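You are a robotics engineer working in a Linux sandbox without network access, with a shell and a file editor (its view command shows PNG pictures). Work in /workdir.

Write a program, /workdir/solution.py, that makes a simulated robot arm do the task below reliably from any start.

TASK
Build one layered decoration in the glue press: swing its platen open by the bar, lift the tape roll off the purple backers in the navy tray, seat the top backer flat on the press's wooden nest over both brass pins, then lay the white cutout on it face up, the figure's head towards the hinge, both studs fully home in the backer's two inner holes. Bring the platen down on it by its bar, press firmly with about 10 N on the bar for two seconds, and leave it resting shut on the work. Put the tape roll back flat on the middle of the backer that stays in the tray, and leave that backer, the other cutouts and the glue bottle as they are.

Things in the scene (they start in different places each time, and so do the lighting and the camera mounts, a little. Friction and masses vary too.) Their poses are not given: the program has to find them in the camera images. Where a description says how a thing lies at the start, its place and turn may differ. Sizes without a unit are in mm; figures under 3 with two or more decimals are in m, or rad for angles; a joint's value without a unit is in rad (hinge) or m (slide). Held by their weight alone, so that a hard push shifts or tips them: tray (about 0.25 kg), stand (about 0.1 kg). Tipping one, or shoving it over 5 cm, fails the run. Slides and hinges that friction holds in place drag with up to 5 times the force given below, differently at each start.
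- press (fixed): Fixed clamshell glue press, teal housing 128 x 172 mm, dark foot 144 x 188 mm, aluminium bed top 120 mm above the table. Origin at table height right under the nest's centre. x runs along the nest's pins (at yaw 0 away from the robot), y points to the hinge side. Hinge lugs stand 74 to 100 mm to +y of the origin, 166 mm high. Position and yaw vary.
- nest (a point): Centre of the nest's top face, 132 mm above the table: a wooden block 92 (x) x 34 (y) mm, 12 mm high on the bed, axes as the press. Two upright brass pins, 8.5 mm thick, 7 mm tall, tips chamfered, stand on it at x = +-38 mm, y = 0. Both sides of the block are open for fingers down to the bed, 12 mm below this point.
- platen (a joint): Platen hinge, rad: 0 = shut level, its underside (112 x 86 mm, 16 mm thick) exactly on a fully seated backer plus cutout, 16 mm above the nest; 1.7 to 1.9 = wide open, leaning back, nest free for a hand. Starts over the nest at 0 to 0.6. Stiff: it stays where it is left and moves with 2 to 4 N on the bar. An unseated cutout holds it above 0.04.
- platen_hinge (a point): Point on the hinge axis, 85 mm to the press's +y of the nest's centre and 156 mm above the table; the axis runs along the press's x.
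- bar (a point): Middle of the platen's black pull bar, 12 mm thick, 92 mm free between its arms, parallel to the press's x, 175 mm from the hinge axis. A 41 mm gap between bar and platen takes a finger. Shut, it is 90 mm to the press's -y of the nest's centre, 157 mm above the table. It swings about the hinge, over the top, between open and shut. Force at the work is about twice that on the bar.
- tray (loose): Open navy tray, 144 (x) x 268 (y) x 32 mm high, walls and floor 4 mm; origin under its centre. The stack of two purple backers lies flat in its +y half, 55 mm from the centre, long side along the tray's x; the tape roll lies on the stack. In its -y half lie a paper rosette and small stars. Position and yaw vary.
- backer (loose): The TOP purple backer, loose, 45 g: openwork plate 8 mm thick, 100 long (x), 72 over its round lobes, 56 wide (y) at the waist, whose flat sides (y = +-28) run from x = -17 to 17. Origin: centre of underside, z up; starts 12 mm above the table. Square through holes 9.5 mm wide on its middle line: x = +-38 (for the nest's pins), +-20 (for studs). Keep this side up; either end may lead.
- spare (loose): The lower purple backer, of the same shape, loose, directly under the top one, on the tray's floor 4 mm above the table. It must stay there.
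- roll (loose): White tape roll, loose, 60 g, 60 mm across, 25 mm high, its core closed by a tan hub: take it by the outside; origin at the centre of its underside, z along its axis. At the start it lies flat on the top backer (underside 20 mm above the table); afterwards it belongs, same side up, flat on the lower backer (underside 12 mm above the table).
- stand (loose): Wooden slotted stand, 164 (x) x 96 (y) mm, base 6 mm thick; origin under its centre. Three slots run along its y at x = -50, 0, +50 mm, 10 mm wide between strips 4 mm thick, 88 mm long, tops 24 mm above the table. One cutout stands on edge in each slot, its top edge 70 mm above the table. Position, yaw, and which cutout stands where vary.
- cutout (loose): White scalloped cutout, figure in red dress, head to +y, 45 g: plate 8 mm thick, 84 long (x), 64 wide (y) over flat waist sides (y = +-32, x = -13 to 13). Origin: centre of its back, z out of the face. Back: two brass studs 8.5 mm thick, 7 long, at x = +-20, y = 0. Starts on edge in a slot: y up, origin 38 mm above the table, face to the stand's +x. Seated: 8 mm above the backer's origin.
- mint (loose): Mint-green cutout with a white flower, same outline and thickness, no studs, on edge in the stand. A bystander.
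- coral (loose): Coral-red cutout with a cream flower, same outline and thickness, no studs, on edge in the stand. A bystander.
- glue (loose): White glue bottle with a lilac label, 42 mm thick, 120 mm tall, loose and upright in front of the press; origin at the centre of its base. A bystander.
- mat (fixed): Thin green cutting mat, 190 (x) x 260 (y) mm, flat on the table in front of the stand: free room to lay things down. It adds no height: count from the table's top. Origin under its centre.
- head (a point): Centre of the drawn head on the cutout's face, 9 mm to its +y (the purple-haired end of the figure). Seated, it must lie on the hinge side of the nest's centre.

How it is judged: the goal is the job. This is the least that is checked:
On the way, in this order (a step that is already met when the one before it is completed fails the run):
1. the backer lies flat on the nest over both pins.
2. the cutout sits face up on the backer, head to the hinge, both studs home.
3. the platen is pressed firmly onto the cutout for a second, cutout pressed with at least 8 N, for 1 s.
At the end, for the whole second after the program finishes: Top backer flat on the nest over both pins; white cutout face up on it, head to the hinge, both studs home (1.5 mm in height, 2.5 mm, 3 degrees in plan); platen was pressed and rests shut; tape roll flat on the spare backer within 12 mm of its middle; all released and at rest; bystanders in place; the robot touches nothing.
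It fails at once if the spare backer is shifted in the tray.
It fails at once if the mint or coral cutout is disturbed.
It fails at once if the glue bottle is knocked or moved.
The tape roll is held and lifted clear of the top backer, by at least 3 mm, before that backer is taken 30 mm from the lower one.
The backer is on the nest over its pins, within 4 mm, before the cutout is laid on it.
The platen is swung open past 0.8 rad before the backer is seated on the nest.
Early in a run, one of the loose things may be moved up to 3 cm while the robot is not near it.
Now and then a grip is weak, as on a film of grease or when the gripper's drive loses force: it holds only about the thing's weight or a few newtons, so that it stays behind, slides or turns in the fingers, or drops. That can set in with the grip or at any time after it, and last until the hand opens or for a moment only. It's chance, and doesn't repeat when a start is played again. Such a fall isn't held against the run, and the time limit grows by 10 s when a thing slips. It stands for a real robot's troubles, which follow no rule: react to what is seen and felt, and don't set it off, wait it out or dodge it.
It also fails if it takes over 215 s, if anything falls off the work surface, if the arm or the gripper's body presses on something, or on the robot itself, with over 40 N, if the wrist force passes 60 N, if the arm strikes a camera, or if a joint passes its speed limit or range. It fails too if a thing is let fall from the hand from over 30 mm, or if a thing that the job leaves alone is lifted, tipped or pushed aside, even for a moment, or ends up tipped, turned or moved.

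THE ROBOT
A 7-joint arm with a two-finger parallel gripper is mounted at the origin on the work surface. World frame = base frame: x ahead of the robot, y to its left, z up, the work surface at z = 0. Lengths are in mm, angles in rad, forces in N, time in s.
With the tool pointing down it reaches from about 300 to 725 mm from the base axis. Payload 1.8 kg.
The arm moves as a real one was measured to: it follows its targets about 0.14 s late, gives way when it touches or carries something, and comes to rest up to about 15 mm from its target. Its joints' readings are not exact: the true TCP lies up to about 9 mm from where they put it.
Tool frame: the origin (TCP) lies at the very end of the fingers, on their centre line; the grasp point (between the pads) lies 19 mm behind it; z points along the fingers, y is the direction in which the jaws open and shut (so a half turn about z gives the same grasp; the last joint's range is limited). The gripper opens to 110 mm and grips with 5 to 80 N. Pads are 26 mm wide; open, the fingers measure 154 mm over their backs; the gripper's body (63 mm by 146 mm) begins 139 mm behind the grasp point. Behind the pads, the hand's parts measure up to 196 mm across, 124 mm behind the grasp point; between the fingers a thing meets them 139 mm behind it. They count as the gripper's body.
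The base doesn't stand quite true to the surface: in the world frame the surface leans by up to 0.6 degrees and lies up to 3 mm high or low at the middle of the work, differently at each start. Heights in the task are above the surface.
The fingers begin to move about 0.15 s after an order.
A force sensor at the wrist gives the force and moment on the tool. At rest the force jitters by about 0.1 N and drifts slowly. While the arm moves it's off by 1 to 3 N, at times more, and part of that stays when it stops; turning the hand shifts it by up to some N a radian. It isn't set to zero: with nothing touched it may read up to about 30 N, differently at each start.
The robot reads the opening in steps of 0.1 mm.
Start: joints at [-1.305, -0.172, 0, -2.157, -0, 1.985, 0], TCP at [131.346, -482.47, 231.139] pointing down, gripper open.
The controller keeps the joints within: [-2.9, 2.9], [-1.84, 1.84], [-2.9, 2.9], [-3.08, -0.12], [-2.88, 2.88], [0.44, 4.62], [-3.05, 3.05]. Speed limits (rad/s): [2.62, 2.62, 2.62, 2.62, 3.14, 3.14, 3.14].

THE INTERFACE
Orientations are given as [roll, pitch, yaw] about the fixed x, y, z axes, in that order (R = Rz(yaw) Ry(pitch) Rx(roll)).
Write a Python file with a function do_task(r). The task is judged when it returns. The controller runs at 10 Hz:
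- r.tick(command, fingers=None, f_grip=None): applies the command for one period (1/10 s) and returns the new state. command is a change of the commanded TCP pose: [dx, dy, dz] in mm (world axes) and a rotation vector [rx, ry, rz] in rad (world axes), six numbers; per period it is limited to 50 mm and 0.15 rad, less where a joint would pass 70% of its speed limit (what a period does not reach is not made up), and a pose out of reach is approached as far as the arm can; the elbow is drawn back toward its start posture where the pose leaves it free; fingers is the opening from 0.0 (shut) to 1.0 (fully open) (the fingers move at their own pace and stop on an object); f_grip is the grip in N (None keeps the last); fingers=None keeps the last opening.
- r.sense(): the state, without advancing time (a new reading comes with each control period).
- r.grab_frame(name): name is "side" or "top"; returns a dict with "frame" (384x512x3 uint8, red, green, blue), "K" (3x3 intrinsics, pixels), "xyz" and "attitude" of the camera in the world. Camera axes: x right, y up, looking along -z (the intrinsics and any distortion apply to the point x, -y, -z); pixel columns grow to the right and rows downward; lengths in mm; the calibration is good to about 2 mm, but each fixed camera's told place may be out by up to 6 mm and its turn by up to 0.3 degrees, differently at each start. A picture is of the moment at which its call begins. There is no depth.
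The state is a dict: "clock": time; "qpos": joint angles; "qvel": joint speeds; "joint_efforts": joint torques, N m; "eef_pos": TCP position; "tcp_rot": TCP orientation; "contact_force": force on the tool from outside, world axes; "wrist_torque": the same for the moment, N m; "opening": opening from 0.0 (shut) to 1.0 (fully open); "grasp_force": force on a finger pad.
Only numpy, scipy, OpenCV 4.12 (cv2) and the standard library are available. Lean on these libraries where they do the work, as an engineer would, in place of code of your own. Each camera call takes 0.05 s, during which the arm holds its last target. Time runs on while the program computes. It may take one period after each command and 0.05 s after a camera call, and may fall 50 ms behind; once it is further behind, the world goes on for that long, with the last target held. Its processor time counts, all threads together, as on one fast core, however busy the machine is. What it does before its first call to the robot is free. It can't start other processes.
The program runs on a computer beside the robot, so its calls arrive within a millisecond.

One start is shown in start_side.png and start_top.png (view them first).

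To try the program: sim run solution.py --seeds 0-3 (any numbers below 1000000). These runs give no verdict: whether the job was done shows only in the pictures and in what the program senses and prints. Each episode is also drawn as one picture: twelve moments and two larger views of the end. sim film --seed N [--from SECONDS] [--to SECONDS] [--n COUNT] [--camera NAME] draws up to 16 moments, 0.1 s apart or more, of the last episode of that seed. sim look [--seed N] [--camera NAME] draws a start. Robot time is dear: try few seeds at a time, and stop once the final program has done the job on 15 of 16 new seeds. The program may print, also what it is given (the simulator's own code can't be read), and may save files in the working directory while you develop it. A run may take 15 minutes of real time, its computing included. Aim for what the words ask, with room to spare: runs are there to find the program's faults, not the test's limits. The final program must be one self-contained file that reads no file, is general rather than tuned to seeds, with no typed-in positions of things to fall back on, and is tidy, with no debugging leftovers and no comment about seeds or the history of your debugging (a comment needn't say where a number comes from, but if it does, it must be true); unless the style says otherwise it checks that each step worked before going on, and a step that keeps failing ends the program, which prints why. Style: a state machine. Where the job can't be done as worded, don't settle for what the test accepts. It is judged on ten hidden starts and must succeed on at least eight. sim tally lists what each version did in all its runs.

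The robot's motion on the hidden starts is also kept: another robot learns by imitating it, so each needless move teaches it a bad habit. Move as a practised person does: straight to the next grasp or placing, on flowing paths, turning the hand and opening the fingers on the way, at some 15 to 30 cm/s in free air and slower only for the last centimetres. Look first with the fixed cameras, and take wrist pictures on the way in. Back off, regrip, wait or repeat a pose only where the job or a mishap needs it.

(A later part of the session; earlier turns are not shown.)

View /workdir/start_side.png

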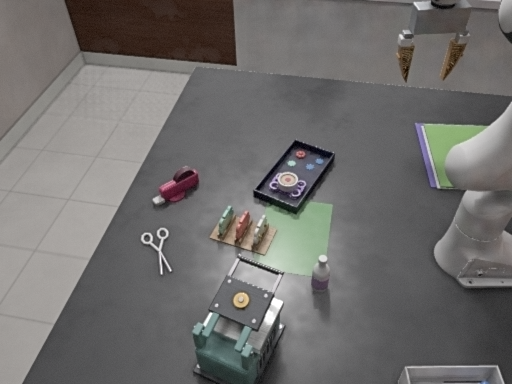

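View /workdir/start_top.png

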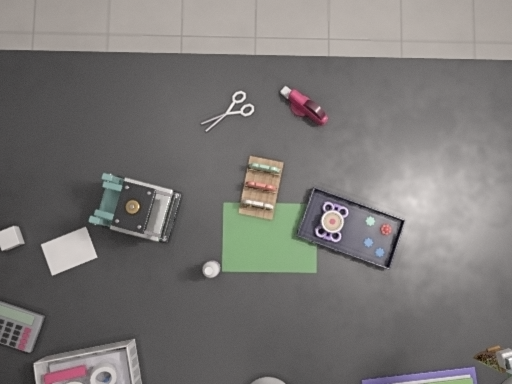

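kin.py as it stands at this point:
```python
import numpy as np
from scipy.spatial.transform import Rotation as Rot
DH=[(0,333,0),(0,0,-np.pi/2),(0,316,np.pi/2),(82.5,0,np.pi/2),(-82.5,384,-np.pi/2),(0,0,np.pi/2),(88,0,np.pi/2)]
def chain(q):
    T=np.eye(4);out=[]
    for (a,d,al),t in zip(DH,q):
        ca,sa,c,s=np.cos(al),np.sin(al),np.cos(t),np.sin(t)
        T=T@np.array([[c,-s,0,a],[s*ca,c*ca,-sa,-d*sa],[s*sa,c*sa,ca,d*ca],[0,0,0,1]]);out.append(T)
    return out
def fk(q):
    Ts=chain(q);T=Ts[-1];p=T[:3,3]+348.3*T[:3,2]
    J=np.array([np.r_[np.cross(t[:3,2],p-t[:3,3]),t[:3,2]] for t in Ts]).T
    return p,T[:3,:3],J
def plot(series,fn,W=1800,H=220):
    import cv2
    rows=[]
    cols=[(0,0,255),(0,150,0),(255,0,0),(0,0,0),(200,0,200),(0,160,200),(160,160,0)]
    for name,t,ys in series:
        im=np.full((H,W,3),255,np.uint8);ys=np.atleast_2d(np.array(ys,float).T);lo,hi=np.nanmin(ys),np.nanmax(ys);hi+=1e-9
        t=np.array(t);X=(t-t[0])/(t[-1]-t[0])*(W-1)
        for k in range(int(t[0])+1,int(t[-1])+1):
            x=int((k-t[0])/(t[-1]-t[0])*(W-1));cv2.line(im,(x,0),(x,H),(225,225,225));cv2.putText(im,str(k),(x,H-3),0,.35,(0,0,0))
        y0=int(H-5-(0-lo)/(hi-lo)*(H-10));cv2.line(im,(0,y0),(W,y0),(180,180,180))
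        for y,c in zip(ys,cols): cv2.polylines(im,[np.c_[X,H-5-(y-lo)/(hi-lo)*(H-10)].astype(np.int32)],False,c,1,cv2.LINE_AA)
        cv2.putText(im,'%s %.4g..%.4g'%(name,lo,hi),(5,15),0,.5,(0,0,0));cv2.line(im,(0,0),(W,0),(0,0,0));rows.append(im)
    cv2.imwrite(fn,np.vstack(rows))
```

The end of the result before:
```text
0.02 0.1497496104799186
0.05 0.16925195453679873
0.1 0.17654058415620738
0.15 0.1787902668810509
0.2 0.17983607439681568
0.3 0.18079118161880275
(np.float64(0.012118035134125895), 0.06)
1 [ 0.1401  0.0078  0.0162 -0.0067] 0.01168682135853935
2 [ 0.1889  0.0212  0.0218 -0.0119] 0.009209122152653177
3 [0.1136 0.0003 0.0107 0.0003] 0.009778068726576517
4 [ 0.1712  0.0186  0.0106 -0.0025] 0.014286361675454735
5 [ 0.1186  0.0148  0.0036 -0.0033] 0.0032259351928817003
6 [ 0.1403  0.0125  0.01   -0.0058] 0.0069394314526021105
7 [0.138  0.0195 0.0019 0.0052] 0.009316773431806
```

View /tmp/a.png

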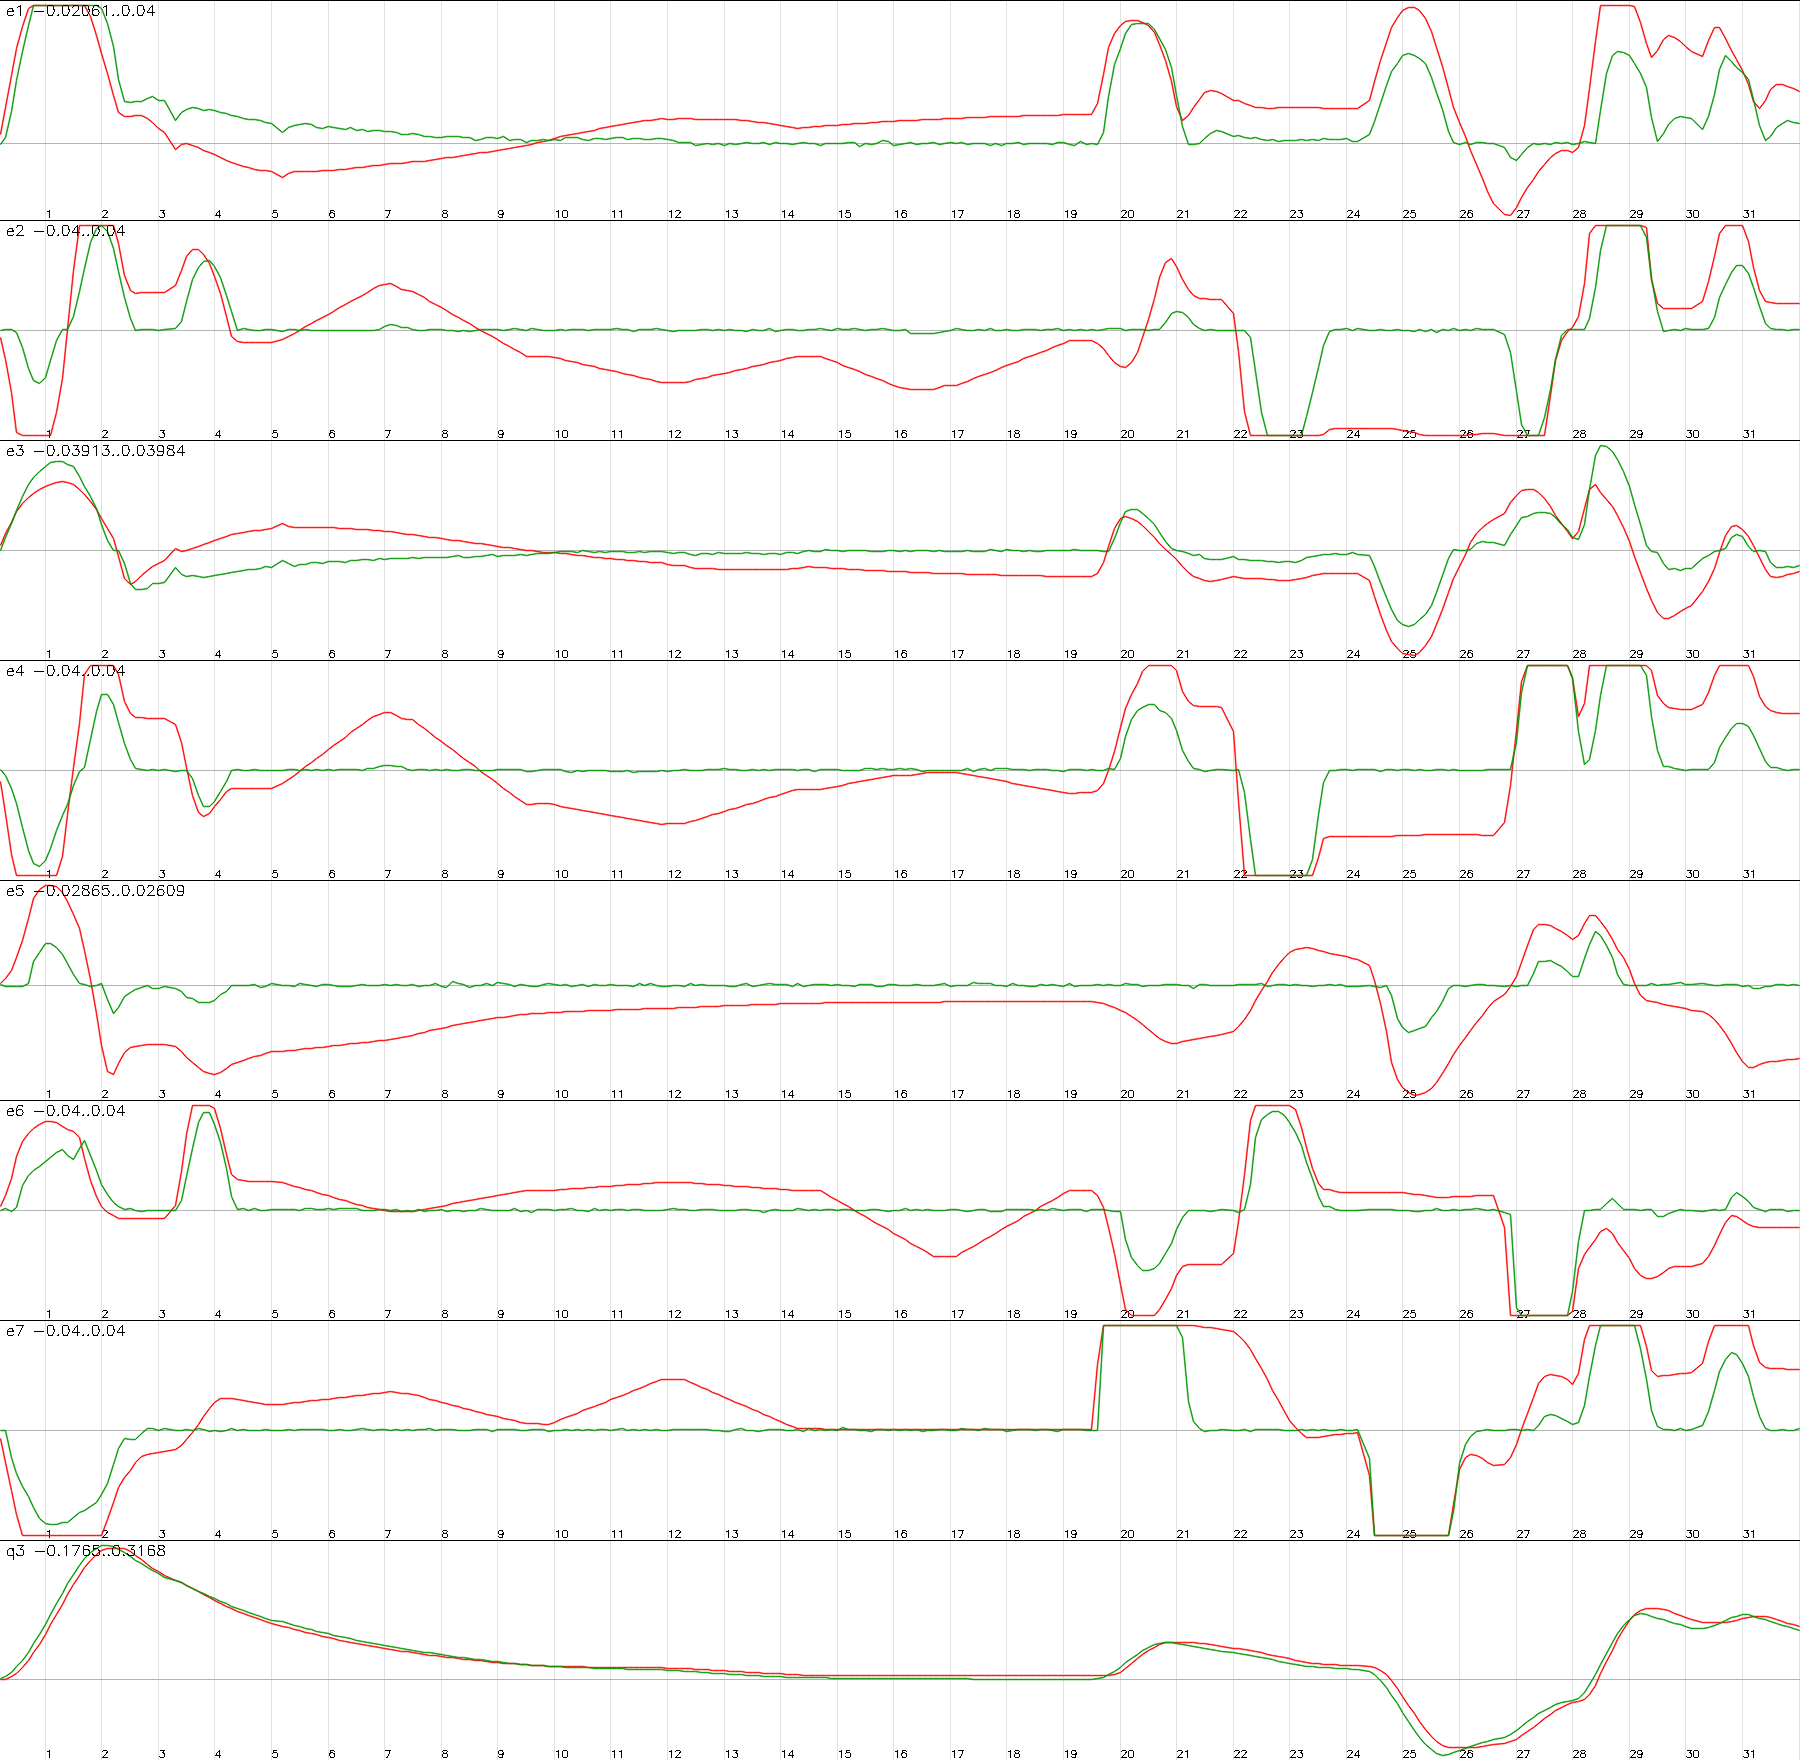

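```bash
cd /workdir; cat > a4.py <<'E'
import pickle,cv2
from kin import *
from scipy.optimize import least_squares
np.set_printoptions(precision=3,suppress=True,linewidth=200)
log,pics=pickle.load(open('data/p1.pkl','rb'))
t,C,Q,V=pickle.load(open('/tmp/cq.pkl','rb'))
E=np.array([l['joint_efforts'] for l in log])
m=(t>4.5)&(t<19.5)
plot([('tau%d'%(j+1),t[m],E[m,j]-E[m,j].mean()) for j in range(7)]+[('q',t[m],(Q[m]-Q[m][-1])[:,[1,3,4,5,6]])],'/tmp/a.png',H=170)
Js=np.array([fk(q)[2] for q in Q]);Js[:,:3]/=1000
A=np.gradient(V,axis=0)*10
e=C-Q
def K(kq,kx): return np.diag(kq)+np.einsum('nij,i,nik->njk',Js,kx,Js)
for Kq,Kx in (([40,30,50,25,35,25,10],[750]*3+[15]*3),([40,30,50,25,35,25,10],[400]*3+[15]*3),([40,30,50,25,35,25,10],[0]*6)):
    tau=np.einsum('njk,nk->nj',K(Kq,Kx),e)
    print(Kx[0],[round(np.polyfit(tau[(t>14.7)&(t<19.5),j],E[(t>14.7)&(t<19.5),j],1)[0],2) for j in range(7)])
    for i in np.searchsorted(t,[2.9,4.9,7,9.5,11.5,14,16.5,19,21.7,24.1,30,31.9]):print(t[i].round(1),tau[i],V[i])
E
python3 a4.py
```

View /tmp/a.png

```text
750 [np.float64(-0.04), np.float64(0.54), np.float64(0.0), np.float64(0.42), np.float64(0.4), np.float64(0.28), np.float64(0.84)]
2.9 [-0.559 -1.132 -1.094  3.39  -1.263  1.704 -0.361] [ 0.096  0.002 -0.087  0.002 -0.005 -0.     0.003]
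4.9 [-1.526 -0.79  -0.857  0.596 -1.238  0.728  0.054] [ 0.044  0.002 -0.042 -0.    -0.002 -0.002  0.001]
7.0 [-0.908 -1.022 -0.32   3.874 -0.778  2.091  0.185] [ 0.024  0.008 -0.022  0.013  0.001  0.     0.002]
9.5 [-0.664 -0.035 -0.658 -1.181 -0.592 -0.355 -0.012] [ 0.003 -0.001 -0.012 -0.003 -0.    -0.001 -0.   ]
11.5 [ 0.08  -0.992 -0.37  -0.861 -0.195 -0.223  0.293] [ 0.01   0.001 -0.002 -0.003  0.003  0.001 -0.001]
14.0 [-0.563 -1.675 -1.149  0.974 -0.466  0.644  0.053] [-0.    -0.002 -0.009  0.     0.001 -0.001  0.002]
16.5 [-0.35  -4.52  -1.054  2.933 -0.441  0.237 -0.024] [ 0.    -0.01  -0.    -0.005  0.    -0.001 -0.005]
19.0 [-0.29   0.216 -1.123 -0.87  -0.44  -0.187 -0.023] [ 0.002 -0.002  0.002 -0.003 -0.002 -0.     0.002]
21.7 [-0.16  -0.891 -1.326  2.268 -0.467  0.215  0.791] [ 0.027 -0.001 -0.022  0.002 -0.    -0.002 -0.001]
24.1 [ 0.925 -2.463 -0.047  0.133  0.536  0.167  0.027] [ 0.003 -0.    -0.004 -0.001 -0.002 -0.001 -0.001]
30.0 [ 1.685 -1.676 -0.549  2.535  0.239 -0.072  0.411] [ 0.054  0.003 -0.047 -0.     0.    -0.002 -0.002]
31.9 [-0.229 -1.679 -1.282  3.464 -1.232  1.512  0.375] [ 0.044  0.    -0.043  0.     0.001 -0.    -0.001]
400 [np.float64(-0.04), np.float64(0.92), np.float64(0.0), np.float64(0.75), np.float64(0.47), np.float64(0.52), np.float64(0.84)]
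2.9 [-0.059 -0.438 -0.594  2.06  -1.049  0.89  -0.361] [ 0.096  0.002 -0.087  0.002 -0.005 -0.     0.003]
4.9 [-0.94  -0.561 -0.254  0.299 -1.029  0.575  0.054] [ 0.044  0.002 -0.042 -0.    -0.002 -0.002  0.001]
7.0 [-0.617 -0.333 -0.023  2.349 -0.678  1.143  0.185] [ 0.024  0.008 -0.022  0.013  0.001  0.     0.002]
9.5 [-0.349 -0.187 -0.332 -0.757 -0.48  -0.075 -0.012] [ 0.003 -0.001 -0.012 -0.003 -0.    -0.001 -0.   ]
11.5 [ 0.097 -0.841 -0.352 -0.624 -0.188  0.057  0.293] [ 0.01   0.001 -0.002 -0.003  0.003  0.001 -0.001]
14.0 [-0.211 -1.125 -0.787  0.482 -0.342  0.506  0.053] [-0.    -0.002 -0.009  0.     0.001 -0.001  0.002]
16.5 [-0.046 -2.768 -0.742  1.588 -0.335 -0.008 -0.024] [ 0.    -0.01  -0.    -0.005  0.    -0.001 -0.005]
19.0 [ 0.011  0.025 -0.812 -0.545 -0.333 -0.009 -0.023] [ 0.002 -0.002  0.002 -0.003 -0.002 -0.     0.002]
21.7 [ 0.004 -0.255 -1.162  1.43  -0.405 -0.186  0.791] [ 0.027 -0.001 -0.022  0.002 -0.    -0.002 -0.001]
24.1 [ 0.665 -1.973 -0.25  -0.088  0.438  0.304  0.027] [ 0.003 -0.    -0.004 -0.001 -0.002 -0.001 -0.001]
30.0 [ 1.331 -0.738 -0.887  1.577  0.034 -0.331  0.411] [ 0.054  0.003 -0.047 -0.     0.    -0.002 -0.002]
31.9 [ 0.105 -0.798 -0.951  2.127 -1.067  0.761  0.375] [ 0.044  0.    -0.043  0.     0.001 -0.    -0.001]
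0 [np.float64(-0.04), np.float64(4.99), np.float64(0.0), np.float64(9.48), np.float64(0.5), np.float64(0.55), np.float64(0.5)]
2.9 [ 0.24   0.429 -0.301  0.494 -0.542 -0.08  -0.089] [ 0.096  0.002 -0.087  0.002 -0.005 -0.     0.003]
4.9 [-0.314 -0.143  0.404 -0.172 -0.623  0.27   0.098] [ 0.044  0.002 -0.042 -0.    -0.002 -0.002  0.001]
7.0 [-0.241  0.525  0.368  0.544 -0.504 -0.004  0.143] [ 0.024  0.008 -0.022  0.013  0.001  0.     0.002]
9.5 [-0.026 -0.298  0.01  -0.332 -0.265  0.185  0.025] [ 0.003 -0.001 -0.012 -0.003 -0.    -0.001 -0.   ]
11.5 [ 0.251 -0.539 -0.193 -0.481 -0.219  0.247  0.158] [ 0.01   0.001 -0.002 -0.003  0.003  0.001 -0.001]
14.0 [ 0.211 -0.345 -0.347 -0.232 -0.171  0.197  0.032] [-0.    -0.002 -0.009  0.     0.001 -0.001  0.002]
16.5 [ 0.275 -0.677 -0.408 -0.038 -0.155 -0.378  0.002] [ 0.    -0.01  -0.    -0.005  0.    -0.001 -0.005]
19.0 [ 0.331 -0.151 -0.478 -0.213 -0.152  0.154  0.002] [ 0.002 -0.002  0.002 -0.003 -0.002 -0.     0.002]
21.7 [ 0.597  0.353 -0.557  0.601 -0.456 -0.517  0.387] [ 0.027 -0.001 -0.022  0.002 -0.    -0.002 -0.001]
24.1 [ 0.407 -1.127 -0.423 -0.629  0.246  0.171 -0.012] [ 0.003 -0.    -0.004 -0.001 -0.002 -0.001 -0.001]
30.0 [ 1.12   0.248 -1.083  0.579 -0.218 -0.536  0.216] [ 0.054  0.003 -0.047 -0.     0.    -0.002 -0.002]
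31.9 [ 0.63   0.307 -0.42   0.534 -0.677 -0.164  0.231] [ 0.044  0.    -0.043  0.     0.001 -0.    -0.001]
```

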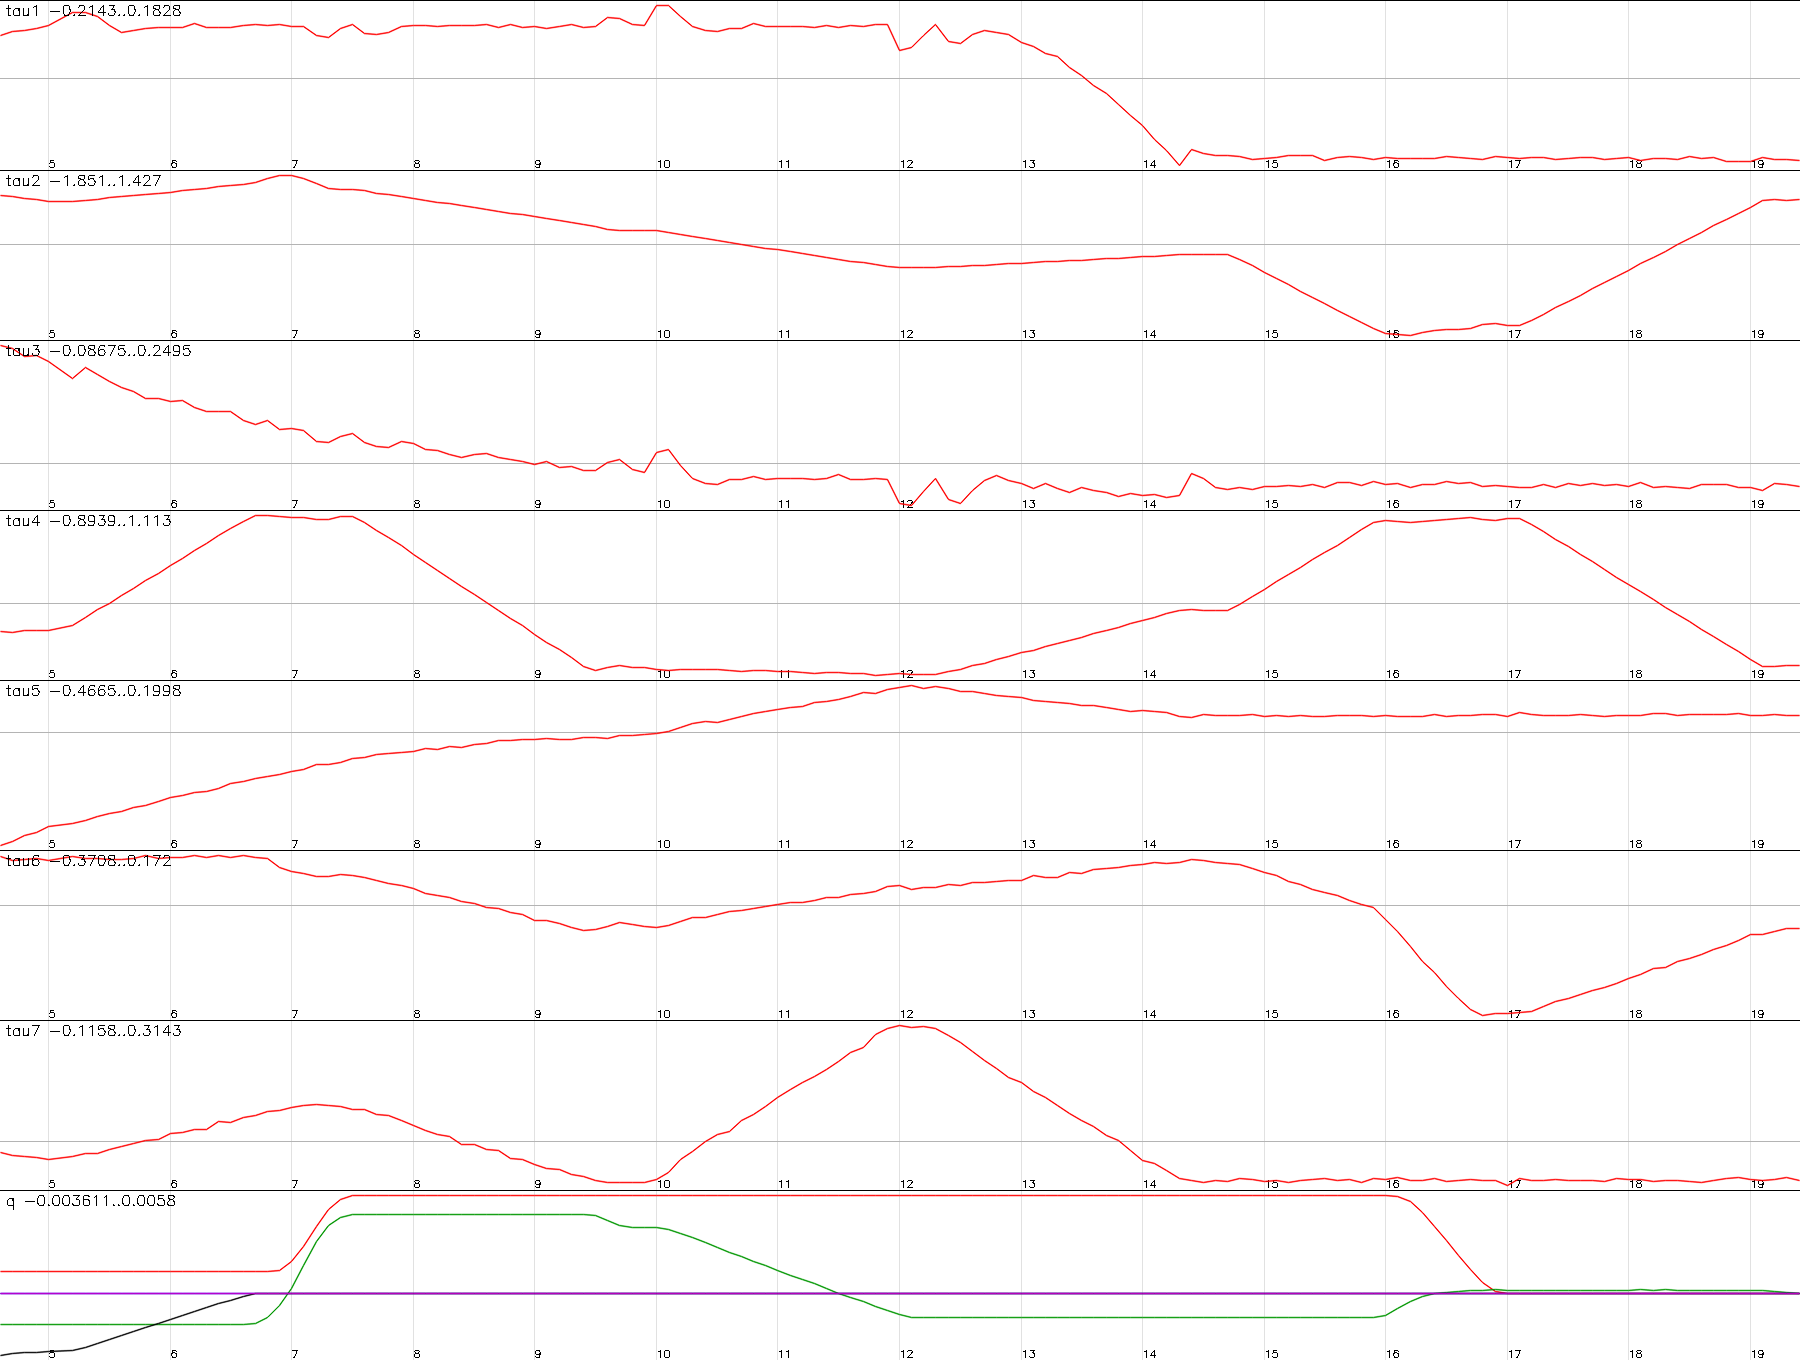

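```bash
cd /workdir; cat > a5.py <<'E'
import pickle,cv2
from kin import *
from scipy.optimize import least_squares
np.set_printoptions(precision=3,suppress=True,linewidth=200)
log,pics=pickle.load(open('data/p1.pkl','rb'))
t,C,Q,V=pickle.load(open('/tmp/cq.pkl','rb'))
E=np.array([l['joint_efforts'] for l in log])
def greg(q):
    Ts=chain(q);Y=np.zeros((7,28));g=np.array([0,0,9.81])
    for i,T in enumerate(Ts):
        for j in range(i+1):
            z=Ts[j][:3,2]
            Y[j,4*i]=z@np.cross((T[:3,3]-Ts[j][:3,3])/1000,g)
            for k in range(3):Y[j,4*i+1+k]=z@np.cross(T[:3,k],g)
    return Y
G=np.array([greg(q) for q in Q]);e=C-Q
def jac(q,L):
    Ts=chain(q);T=Ts[-1];p=T[:3,3]+L*T[:3,2]
    return np.array([np.r_[np.cross(t[:3,2],p-t[:3,3])/1000,t[:3,2]] for t in Ts]).T
for L in (107,200,348.3):
  Js=np.array([jac(q,L) for q in Q]);N=np.array([np.linalg.svd(J)[2][-1] for J in Js])
  def reg(e):
    return np.concatenate([np.einsum('nj,jk->njk',e,np.eye(7)),np.einsum('nij,nik,nk->nj',Js[:,:3],Js[:,:3],e)[...,None],np.einsum('nij,nik,nk->nj',Js[:,3:],Js[:,3:],e)[...,None]],2)
  A=np.concatenate([reg(e),reg(-V),G],2);Kq=np.array([40,30,50,25,35,25,10.])
  u=N*Kq;u/=np.linalg.norm(u,axis=1)[:,None];P=np.eye(7)-u[:,:,None]*u[:,None,:]
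  m=abs(V).max(1)<3
  A2=(P@A)[m].reshape(-1,A.shape[2]);b=np.einsum('nij,nj->ni',P,E)[m].ravel()
  x=np.linalg.lstsq(A2,b,rcond=1e-6)[0];print(L,x[:9],x[9:18],np.std(A2@x-b))
  if L==107: x0=x
F=E-G@x0[18:]
Ac=np.gradient(V,axis=0)*10
plot([('f%d'%(j+1),t,np.c_[F[:,j].clip(-3,3),np.tanh(V[:,j]/.02)*.5]) for j in range(7)],'/tmp/a.png')
pickle.dump(x0,open('/tmp/x0.pkl','wb'))
E
python3 a5.py
```

View /tmp/a.png

```text
107 [ 21.466  30.08   26.836  25.031  22.518  24.74    5.71  364.262  14.584] [ 5.722  6.449  4.778  6.051  1.605  2.552  0.624 39.136  2.253] 0.09835437818951312
200 [ 40.773  38.679  53.964  20.883  28.487  29.393   7.125 323.894  12.224] [ 6.673  7.287  9.778  5.292  3.745  3.256  0.792 35.235  1.945] 0.11144007547026726
348.3 [ 80.593  48.245 105.585  20.872  36.498  30.201   8.548 223.309  10.032] [10.39   8.075 16.934  4.945  5.878  3.449  0.997 23.939  1.63 ] 0.16963138791224042
```

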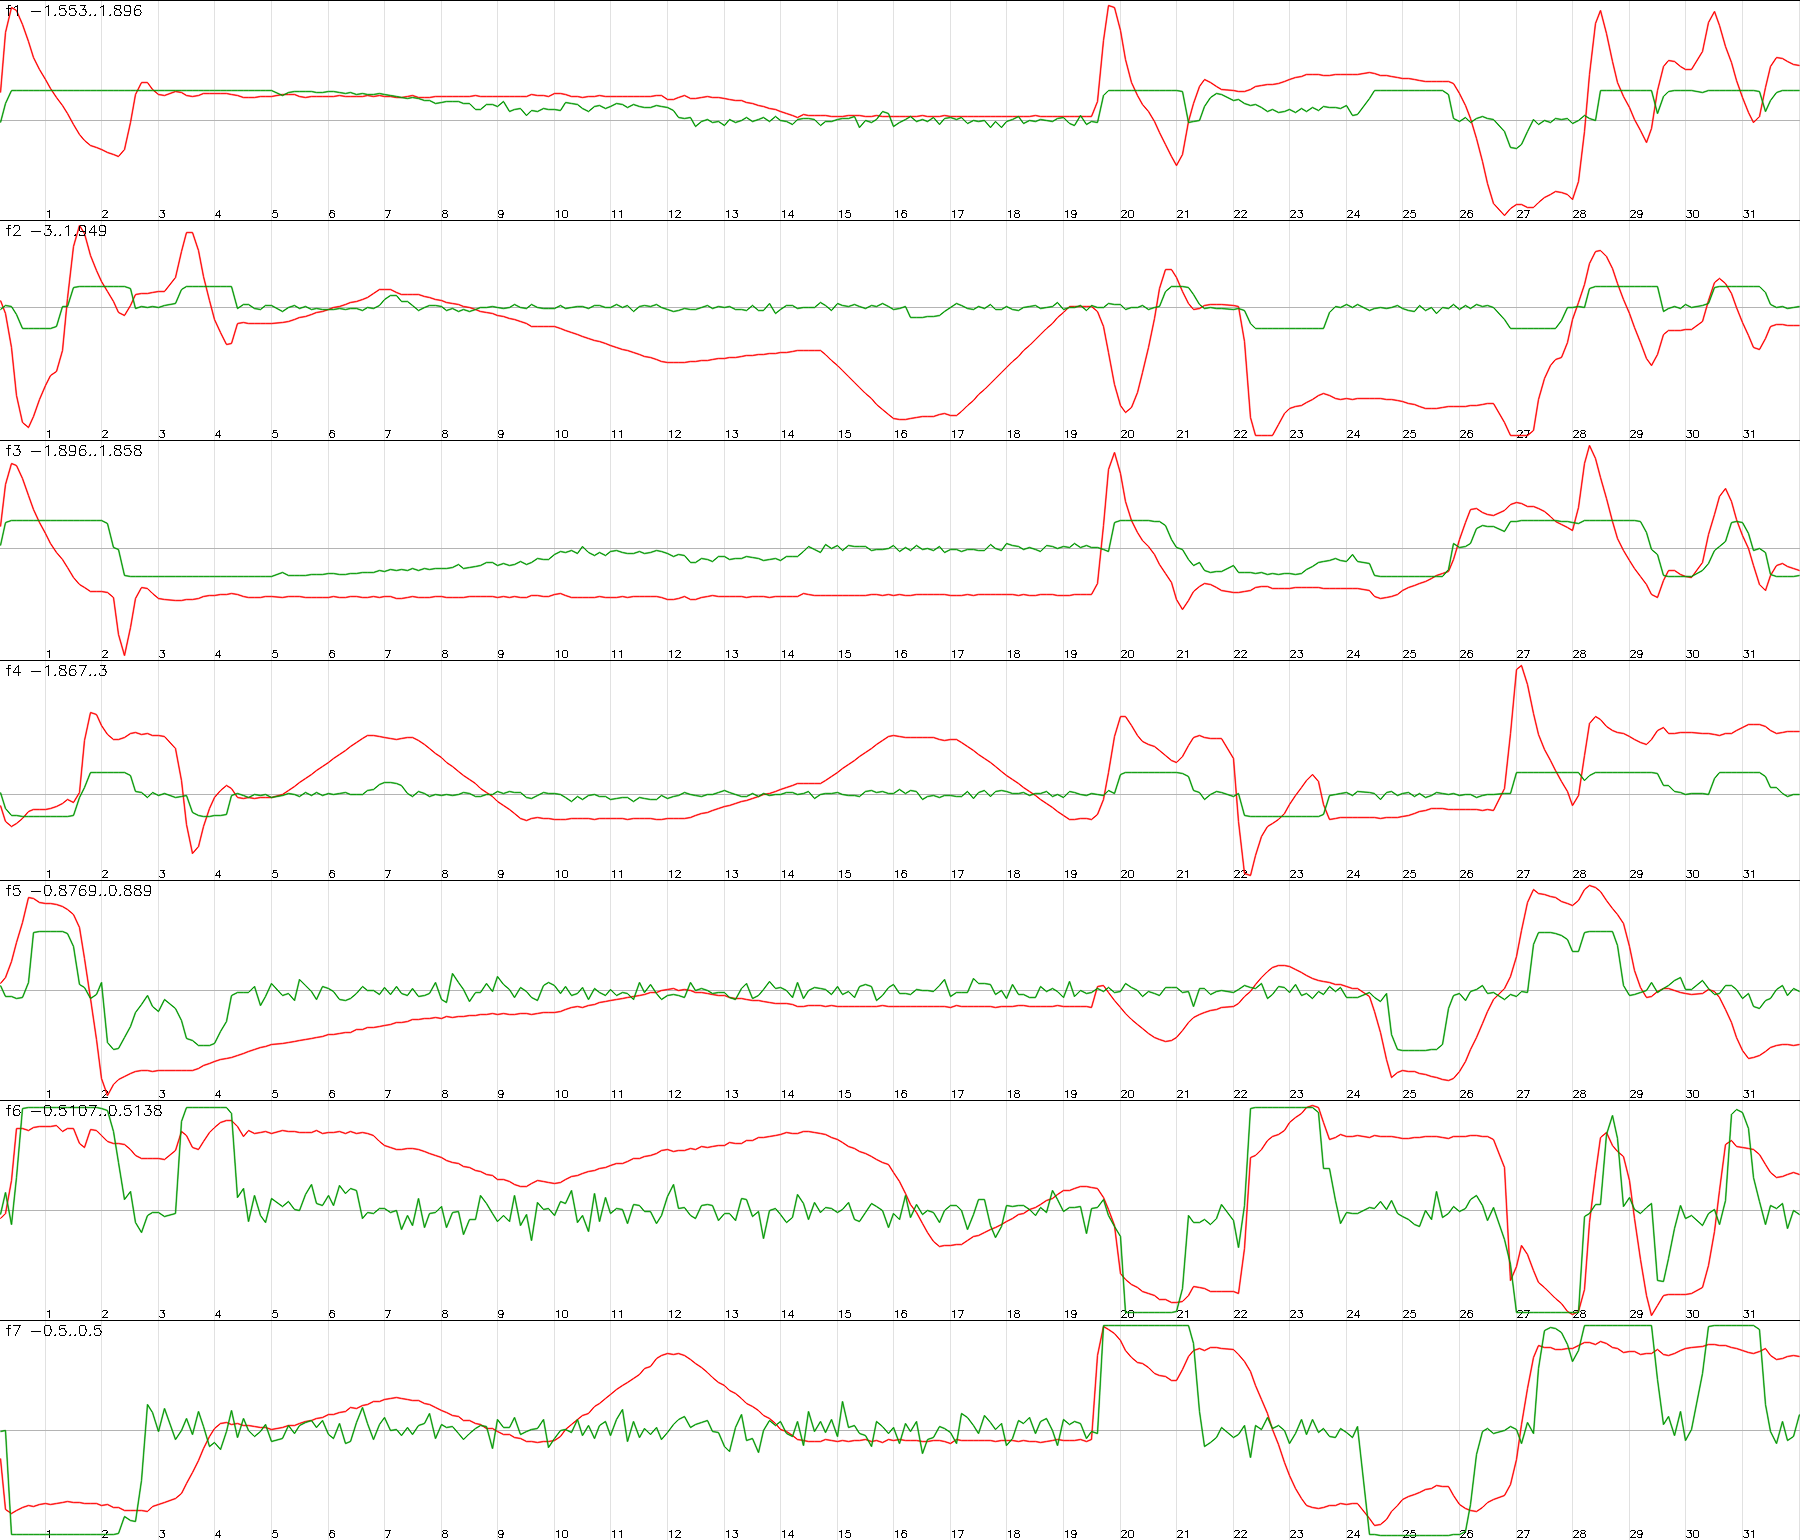

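```bash
cd /workdir; python3 -c "import mujoco;print(mujoco.__version__)"; which gcc g++ cc; python3 -c "import numba"; cat > armsim.py <<'E'
# my own offline stand-in for the arm, from the identified numbers
import numpy as np
from kin import *
KQ=np.array([40,30,50,25,35,25,10.]);DQ=np.array([4,6,5,5,3,2,1.]);KX=np.array([400]*3+[15]*3);DX=np.array([37]*3+[2]*3)
MS=[4.97,.647,3.23,3.59,1.23,1.67,.735,1.2]
CM=[(0,0,-.05),(0,-.03,0),(.0275,.039,-.0665),(-.053,.104,.027),(-.012,.041,-.038),(.06,-.014,-.01),(.01,-.004,.06),(0,0,.17)]
IN=[.02,.015,.03,.027,.03,.004,.01,.004]
def mats(q,arm):
    Ts=chain(q);Z=np.array([T[:3,2] for T in Ts]);O=np.array([T[:3,3] for T in Ts])/1000;M=np.diag(arm)
    for k in range(8):
        i=min(k,6);c=O[i]+Ts[i][:3,:3]@CM[k];Jv=np.cross(Z[:i+1],c-O[:i+1])
        M[:i+1,:i+1]+=MS[k]*Jv@Jv.T+IN[k]*Z[:i+1]@Z[:i+1].T
    J=np.c_[np.cross(Z,O[6]+.107*Z[6]-O),Z].T
    Jt=np.c_[np.cross(Z,O[6]+.3483*Z[6]-O),Z].T
    return M,np.diag(KQ)+J.T@(KX[:,None]*J),np.diag(DQ)+J.T@(DX[:,None]*J),Jt
class Sim:
    def __init__(s,fr=(.7,1.5,.8,.95,.75,.38,.36),bias=(0,-1.1,0,.4,0,0,0),arm=.1,delay=1,g=.06,floor=None,mu=.4,visc=0.):
        s.q=np.array([-1.305,-.1725,0,-2.1573,0,1.9851,0]);s.v=np.zeros(7);s.qc=s.q.copy();s.fr=np.array(fr);s.b=np.array(bias);s.arm=np.ones(7)*arm;s.delay=delay;s.g=g;s.t=0;s.l=np.zeros(10);s.floor=floor;s.mu=mu;s.F=np.zeros(3);s.visc=visc
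    def sense(s):
        p,R,_=fk(s.q);return dict(clock=s.t,qpos=s.q.copy(),qvel=s.v+np.random.randn(7)*.002,eef_pos=p,tcp_rot=Rot.from_matrix(R).as_euler('xyz'),contact_force=s.F+np.random.randn(3)*.12,opening=1,grasp_force=0,wrist_torque=np.zeros(3))
    def tick(s,c,fingers=None,f_grip=None):
        c=np.array(c,float);p,R,J=fk(s.qc);pt=p+c[:3];Rt=Rot.from_rotvec(c[3:]).as_matrix()@R;q=s.qc.copy()
        for it in range(3):
            if it:p,R,J=fk(q)
            Ji=np.linalg.pinv(J);q=q+Ji@np.r_[pt-p,Rot.from_matrix(Rt@R.T).as_rotvec()]
            if it==0:q=q-s.g*q[2]*(np.eye(7)-Ji@J)[:,2]
        q0=s.qc;s.qc=q;h=.01
        M,K,D,Jt=mats(s.q,s.arm);Mi=np.linalg.inv(M+h*(D+s.visc*np.eye(7)));G=np.vstack([np.eye(7),Jt[[2,0,1]]]);W=G@Mi@G.T;z=fk(s.q)[0][2]/1000
        for i in range(10):
            qc=q0+(q-q0)*np.clip((i+1)/s.delay,0,1)
            v=Mi@(M@s.v+h*(K@(qc-s.q)-s.b));u=G@v;l=s.l;n=7
            if s.floor is not None and z<s.floor/1000+.004: n=10;u[7]+=(z-s.floor/1000)/h
            else:l[7:]=0
            for it in range(6 if n==7 else 25):
                for j in range(n):
                    x=l[j]-(u[j]+W[j]@l)/W[j,j]
                    lim=s.fr[j]*h if j<7 else s.mu*l[7]
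                    l[j]=max(x,0) if j==7 else min(max(x,-lim),lim)
            s.v=v+Mi@G.T@l;s.q=s.q+h*s.v;z+=h*Jt[2]@s.v
        s.F=l[[8,9,7]]/h;s.t+=.1
        return s.sense()
if __name__=='__main__':
    import pickle
    from scipy.optimize import least_squares
    np.set_printoptions(precision=3,suppress=True,linewidth=200)
    log,_=pickle.load(open('data/p1.pkl','rb'))
    def res(x):
        S=Sim(x[:7],x[7:14],x[14],x[15],x[16],visc=x[17]);P,R,_=fk(S.q);R=Rot.from_matrix(R);o=[]
        for l in log:
            if l['clock']-S.t>.15:S.tick(np.zeros(6),)
            Rn=Rot.from_rotvec(l['cmdR']);s=S.tick(np.r_[l['cmd']-P,(Rn*R.inv()).as_rotvec()]);P,R=l['cmd'],Rn;S.t=l['clock']
            o.append(np.r_[s['eef_pos']-l['eef_pos'],200*(Rot.from_euler('xyz',s['tcp_rot'])*Rot.from_euler('xyz',l['tcp_rot']).inv()).as_rotvec(),20*(s['qpos']-l['qpos'])[2]])
        return np.array(o).ravel()
    x=np.r_[.7,1.5,.8,.95,.75,.38,.36,0,-1.1,0,.4,0,0,0,.1,3.5,.06,0]
    print(res(x).reshape(-1,7).std(0))
    r=least_squares(lambda y:res(x+y-1),np.ones(18),diff_step=np.r_[[.03]*14,.02,.5,.004,.05],max_nfev=8,x_scale='jac');print(x+r.x-1,r.fun.reshape(-1,7).std(0))
E
time OMP_NUM_THREADS=1 python3 armsim.py
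```

```text
3.10.0
[3.784 4.004 2.983 0.336 0.229 5.021 0.155]
which: no gcc in (/usr/local/sbin:/usr/local/bin:/usr/sbin:/usr/bin:/sbin:/bin)
which: no g++ in (/usr/local/sbin:/usr/local/bin:/usr/sbin:/usr/bin:/sbin:/bin)
which: no cc in (/usr/local/sbin:/usr/local/bin:/usr/sbin:/usr/bin:/sbin:/bin)
Traceback (most recent call last):
  File "<string>", line 1, in <module>
    import numba
ModuleNotFoundError: No module named 'numba'
/workdir/armsim.py:31: RuntimeWarning: overflow encountered in matmul
  v=Mi@(M@s.v+h*(K@(qc-s.q)-s.b));u=G@v;l=s.l;n=7
/workdir/armsim.py:31: RuntimeWarning: invalid value encountered in matmul
  v=Mi@(M@s.v+h*(K@(qc-s.q)-s.b));u=G@v;l=s.l;n=7
numpy/linalg/_linalg.py:2431: RuntimeWarning: invalid value encountered in det
  r = _umath_linalg.det(a, signature=signature)
Traceback (most recent call last):
  File "/workdir/armsim.py", line 56, in <module>
    r=least_squares(lambda y:res(x+y-1),np.ones(18),diff_step=np.r_[[.03]*14,.02,.5,.004,.05],max_nfev=8,x_scale='jac');print(x+r.x-1,r.fun.reshape(-1,7).std(0))
  File "/workdir/armsim.py", line 56, in <lambda>
    r=least_squares(lambda y:res(x+y-1),np.ones(18),diff_step=np.r_[[.03]*14,.02,.5,.004,.05],max_nfev=8,x_scale='jac');print(x+r.x-1,r.fun.reshape(-1,7).std(0))
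                             ~~~^^^^^^^
  File "/workdir/armsim.py", line 51, in res
    Rn=Rot.from_rotvec(l['cmdR']);s=S.tick(np.r_[l['cmd']-P,(Rn*R.inv()).as_rotvec()]);P,R=l['cmd'],Rn;S.t=l['clock']
                                    ~~~~~~^^^^^^^^^^^^^^^^^^^^^^^^^^^^^^^^^^^^^^^^^^^^
  File "/workdir/armsim.py", line 41, in tick
    return s.sense()
           ~~~~~~~^^
  File "/workdir/armsim.py", line 20, in sense
    p,R,_=fk(s.q);return dict(clock=s.t,qpos=s.q.copy(),qvel=s.v+np.random.randn(7)*.002,eef_pos=p,tcp_rot=Rot.from_matrix(R).as_euler('xyz'),contact_force=s.F+np.random.randn(3)*.12,opening=1,grasp_force=0,wrist_torque=np.zeros(3))
                                                                                                           ~~~~~~~~~~~~~~~^^^
  File "scipy/spatial/transform/_rotation.pyx", line 1159, in scipy.spatial.transform._rotation.Rotation.from_matrix
numpy.linalg.LinAlgError: SVD did not converge

real	0m33.998s
user	0m33.513s
sys	0m0.160s
```

```bash
cd /workdir; python3 - <<'E'
s=open('armsim.py').read()
s=s.replace("visc=0.):","visc=0.,vff=0.):").replace("s.visc=visc","s.visc=visc;s.vff=vff")
s=s.replace("h*(K@(qc-s.q)-s.b)","h*(K@(qc-s.q)-s.b+s.vff*D@(q-q0)*10)")
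s=s.replace("visc=x[17])","visc=x[17],vff=x[18])")
s=s[:s.index("    x=np.r_[.7")]+'''    x=np.r_[.7,1.5,.8,.95,.75,.38,.36,0,-1.1,0,.4,0,0,0,.1,3.5,.06,0,0]
    for d in (1,5,10):
      for vf in (0,.2,.4):
        x[15]=d;x[18]=vf;print(d,vf,res(x).reshape(-1,7).std(0))
    x[15]=5;x[18]=.1
    st=np.r_[[.04]*14,.02,1,.004,.1,.03]
    from multiprocessing import Pool
    with Pool(4) as P:
      for it in range(6):
        r=P.map(res,[x]+[x+np.eye(19)[i]*st[i] for i in range(19)]);J=(np.array(r[1:])-r[0]).T
        print(x,r[0].reshape(-1,7).std(0));x=x-st*np.linalg.solve(J.T@J+np.eye(19)*3,J.T@r[0]).clip(-5,5);x[14]=max(x[14],.02);x[15]=max(x[15],1)
'''
open('armsim.py','w').write(s)
E
time OMP_NUM_THREADS=1 python3 armsim.py
```

```text
1 0 [4.457 4.68  3.528 0.354 0.244 5.858 0.154]
1 0.2 [5.684 5.815 4.533 0.407 0.287 7.706 0.157]
1 0.4 [6.923 6.973 5.55  0.477 0.347 9.586 0.164]
5 0 [3.395 3.615 2.67  0.327 0.223 4.524 0.156]
5 0.2 [4.63  4.728 3.66  0.371 0.256 6.341 0.154]
5 0.4 [5.875 5.865 4.666 0.431 0.307 8.199 0.157]
10 0 [1.99  2.23  1.564 0.304 0.21  2.718 0.167]
10 0.2 [3.234 3.295 2.516 0.332 0.234 4.429 0.158]
10 0.4 [4.491 4.399 3.503 0.378 0.276 6.241 0.154]
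[ 0.7   1.5   0.8   0.95  0.75  0.38  0.36  0.   -1.1   0.    0.4   0.    0.    0.    0.1   5.    0.06  0.    0.1 ] [4.011 4.167 3.162 0.347 0.236 5.426 0.155]
[ 0.773  1.418  0.813  0.95   0.815  0.363  0.362 -0.019 -1.131 -0.012  0.436 -0.001 -0.014  0.057  0.02  10.     0.067  0.079 -0.05 ] [1.638 1.766 1.329 0.169 0.158 2.048 0.086]
[ 0.836  1.397  0.82   0.959  0.84   0.378  0.431 -0.04  -1.137 -0.025  0.442  0.005 -0.022  0.095  0.02  13.857  0.069 -0.035 -0.106] [0.531 0.762 0.58  0.144 0.167 0.95  0.087]
[ 0.888  1.391  0.828  0.966  0.843  0.386  0.457 -0.063 -1.14  -0.039  0.443  0.015 -0.028  0.119  0.02  14.879  0.07  -0.091 -0.124] [0.387 0.616 0.502 0.136 0.181 0.958 0.086]
[ 0.93   1.389  0.833  0.972  0.843  0.389  0.463 -0.088 -1.141 -0.055  0.444  0.019 -0.031  0.124  0.02  15.205  0.071 -0.114 -0.121] [0.388 0.586 0.493 0.134 0.186 0.959 0.087]
[ 0.965  1.388  0.837  0.977  0.843  0.39   0.464 -0.11  -1.143 -0.069  0.444  0.023 -0.032  0.125  0.02  15.432  0.072 -0.119 -0.116] [0.391 0.566 0.489 0.133 0.188 0.958 0.088]

real	1m17.238s
user	3m38.754s
sys	0m0.233s
```

```bash
cd /workdir; python3 - <<'E'
s=open('armsim.py').read()
s=s.replace("qc=q0+(q-q0)*np.clip((i+1)/s.delay,0,1)","a=(i+1-s.delay)/10;qc=q0+(q-q0)*a if a>0 else q0+(q0-qq)*a")
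s=s.replace("q0=s.qc;s.qc=q;","q0=s.qc;qq=getattr(s,'qq',q0);s.qq=q0;s.qc=q;")
a=s.index("    x=np.r_[.7");b=s.index("    st=")
s=s[:a]+"    x=np.r_[.85,1.39,.83,.97,.84,.39,.42,0,-1.14,0,.44,0,0,0.05,.1,3.5,.07,0,0]\n"+s[b:]
s=s.replace(".02,1,.004",".02,.3,.004").replace("x[15]=max(x[15],1)","x[18]=0;x[17]=0")
open('armsim.py','w').write(s)
E
time OMP_NUM_THREADS=1 python3 armsim.py
```

```text
[ 0.85  1.39  0.83  0.97  0.84  0.39  0.42  0.   -1.14  0.    0.44  0.    0.    0.05  0.1   3.5   0.07  0.    0.  ] [0.346 0.672 0.523 0.157 0.167 1.366 0.09 ]
[ 0.884  1.391  0.82   0.979  0.839  0.375  0.432 -0.046 -1.145 -0.028  0.44  -0.005 -0.018  0.091  0.02   3.353  0.07   0.     0.   ] [0.406 0.606 0.488 0.147 0.167 0.974 0.088]
[ 0.914  1.389  0.813  0.98   0.833  0.379  0.458 -0.082 -1.146 -0.052  0.441 -0.001 -0.023  0.117  0.02   3.289  0.071  0.     0.   ] [0.411 0.572 0.486 0.139 0.168 0.954 0.086]
[ 0.943  1.388  0.806  0.982  0.832  0.38   0.463 -0.111 -1.147 -0.072  0.442  0.004 -0.024  0.121  0.02   3.263  0.071  0.     0.   ] [0.414 0.552 0.485 0.137 0.169 0.949 0.085]
[ 0.97   1.387  0.798  0.982  0.833  0.381  0.464 -0.135 -1.147 -0.089  0.443  0.009 -0.025  0.122  0.02   3.253  0.071  0.     0.   ] [0.415 0.535 0.484 0.136 0.169 0.947 0.084]
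[ 0.994  1.386  0.791  0.983  0.834  0.381  0.464 -0.155 -1.147 -0.105  0.443  0.014 -0.025  0.121  0.02   3.25   0.071  0.     0.   ] [0.414 0.521 0.483 0.135 0.17  0.947 0.083]

real	1m6.027s
user	3m33.036s
sys	0m0.340s
```

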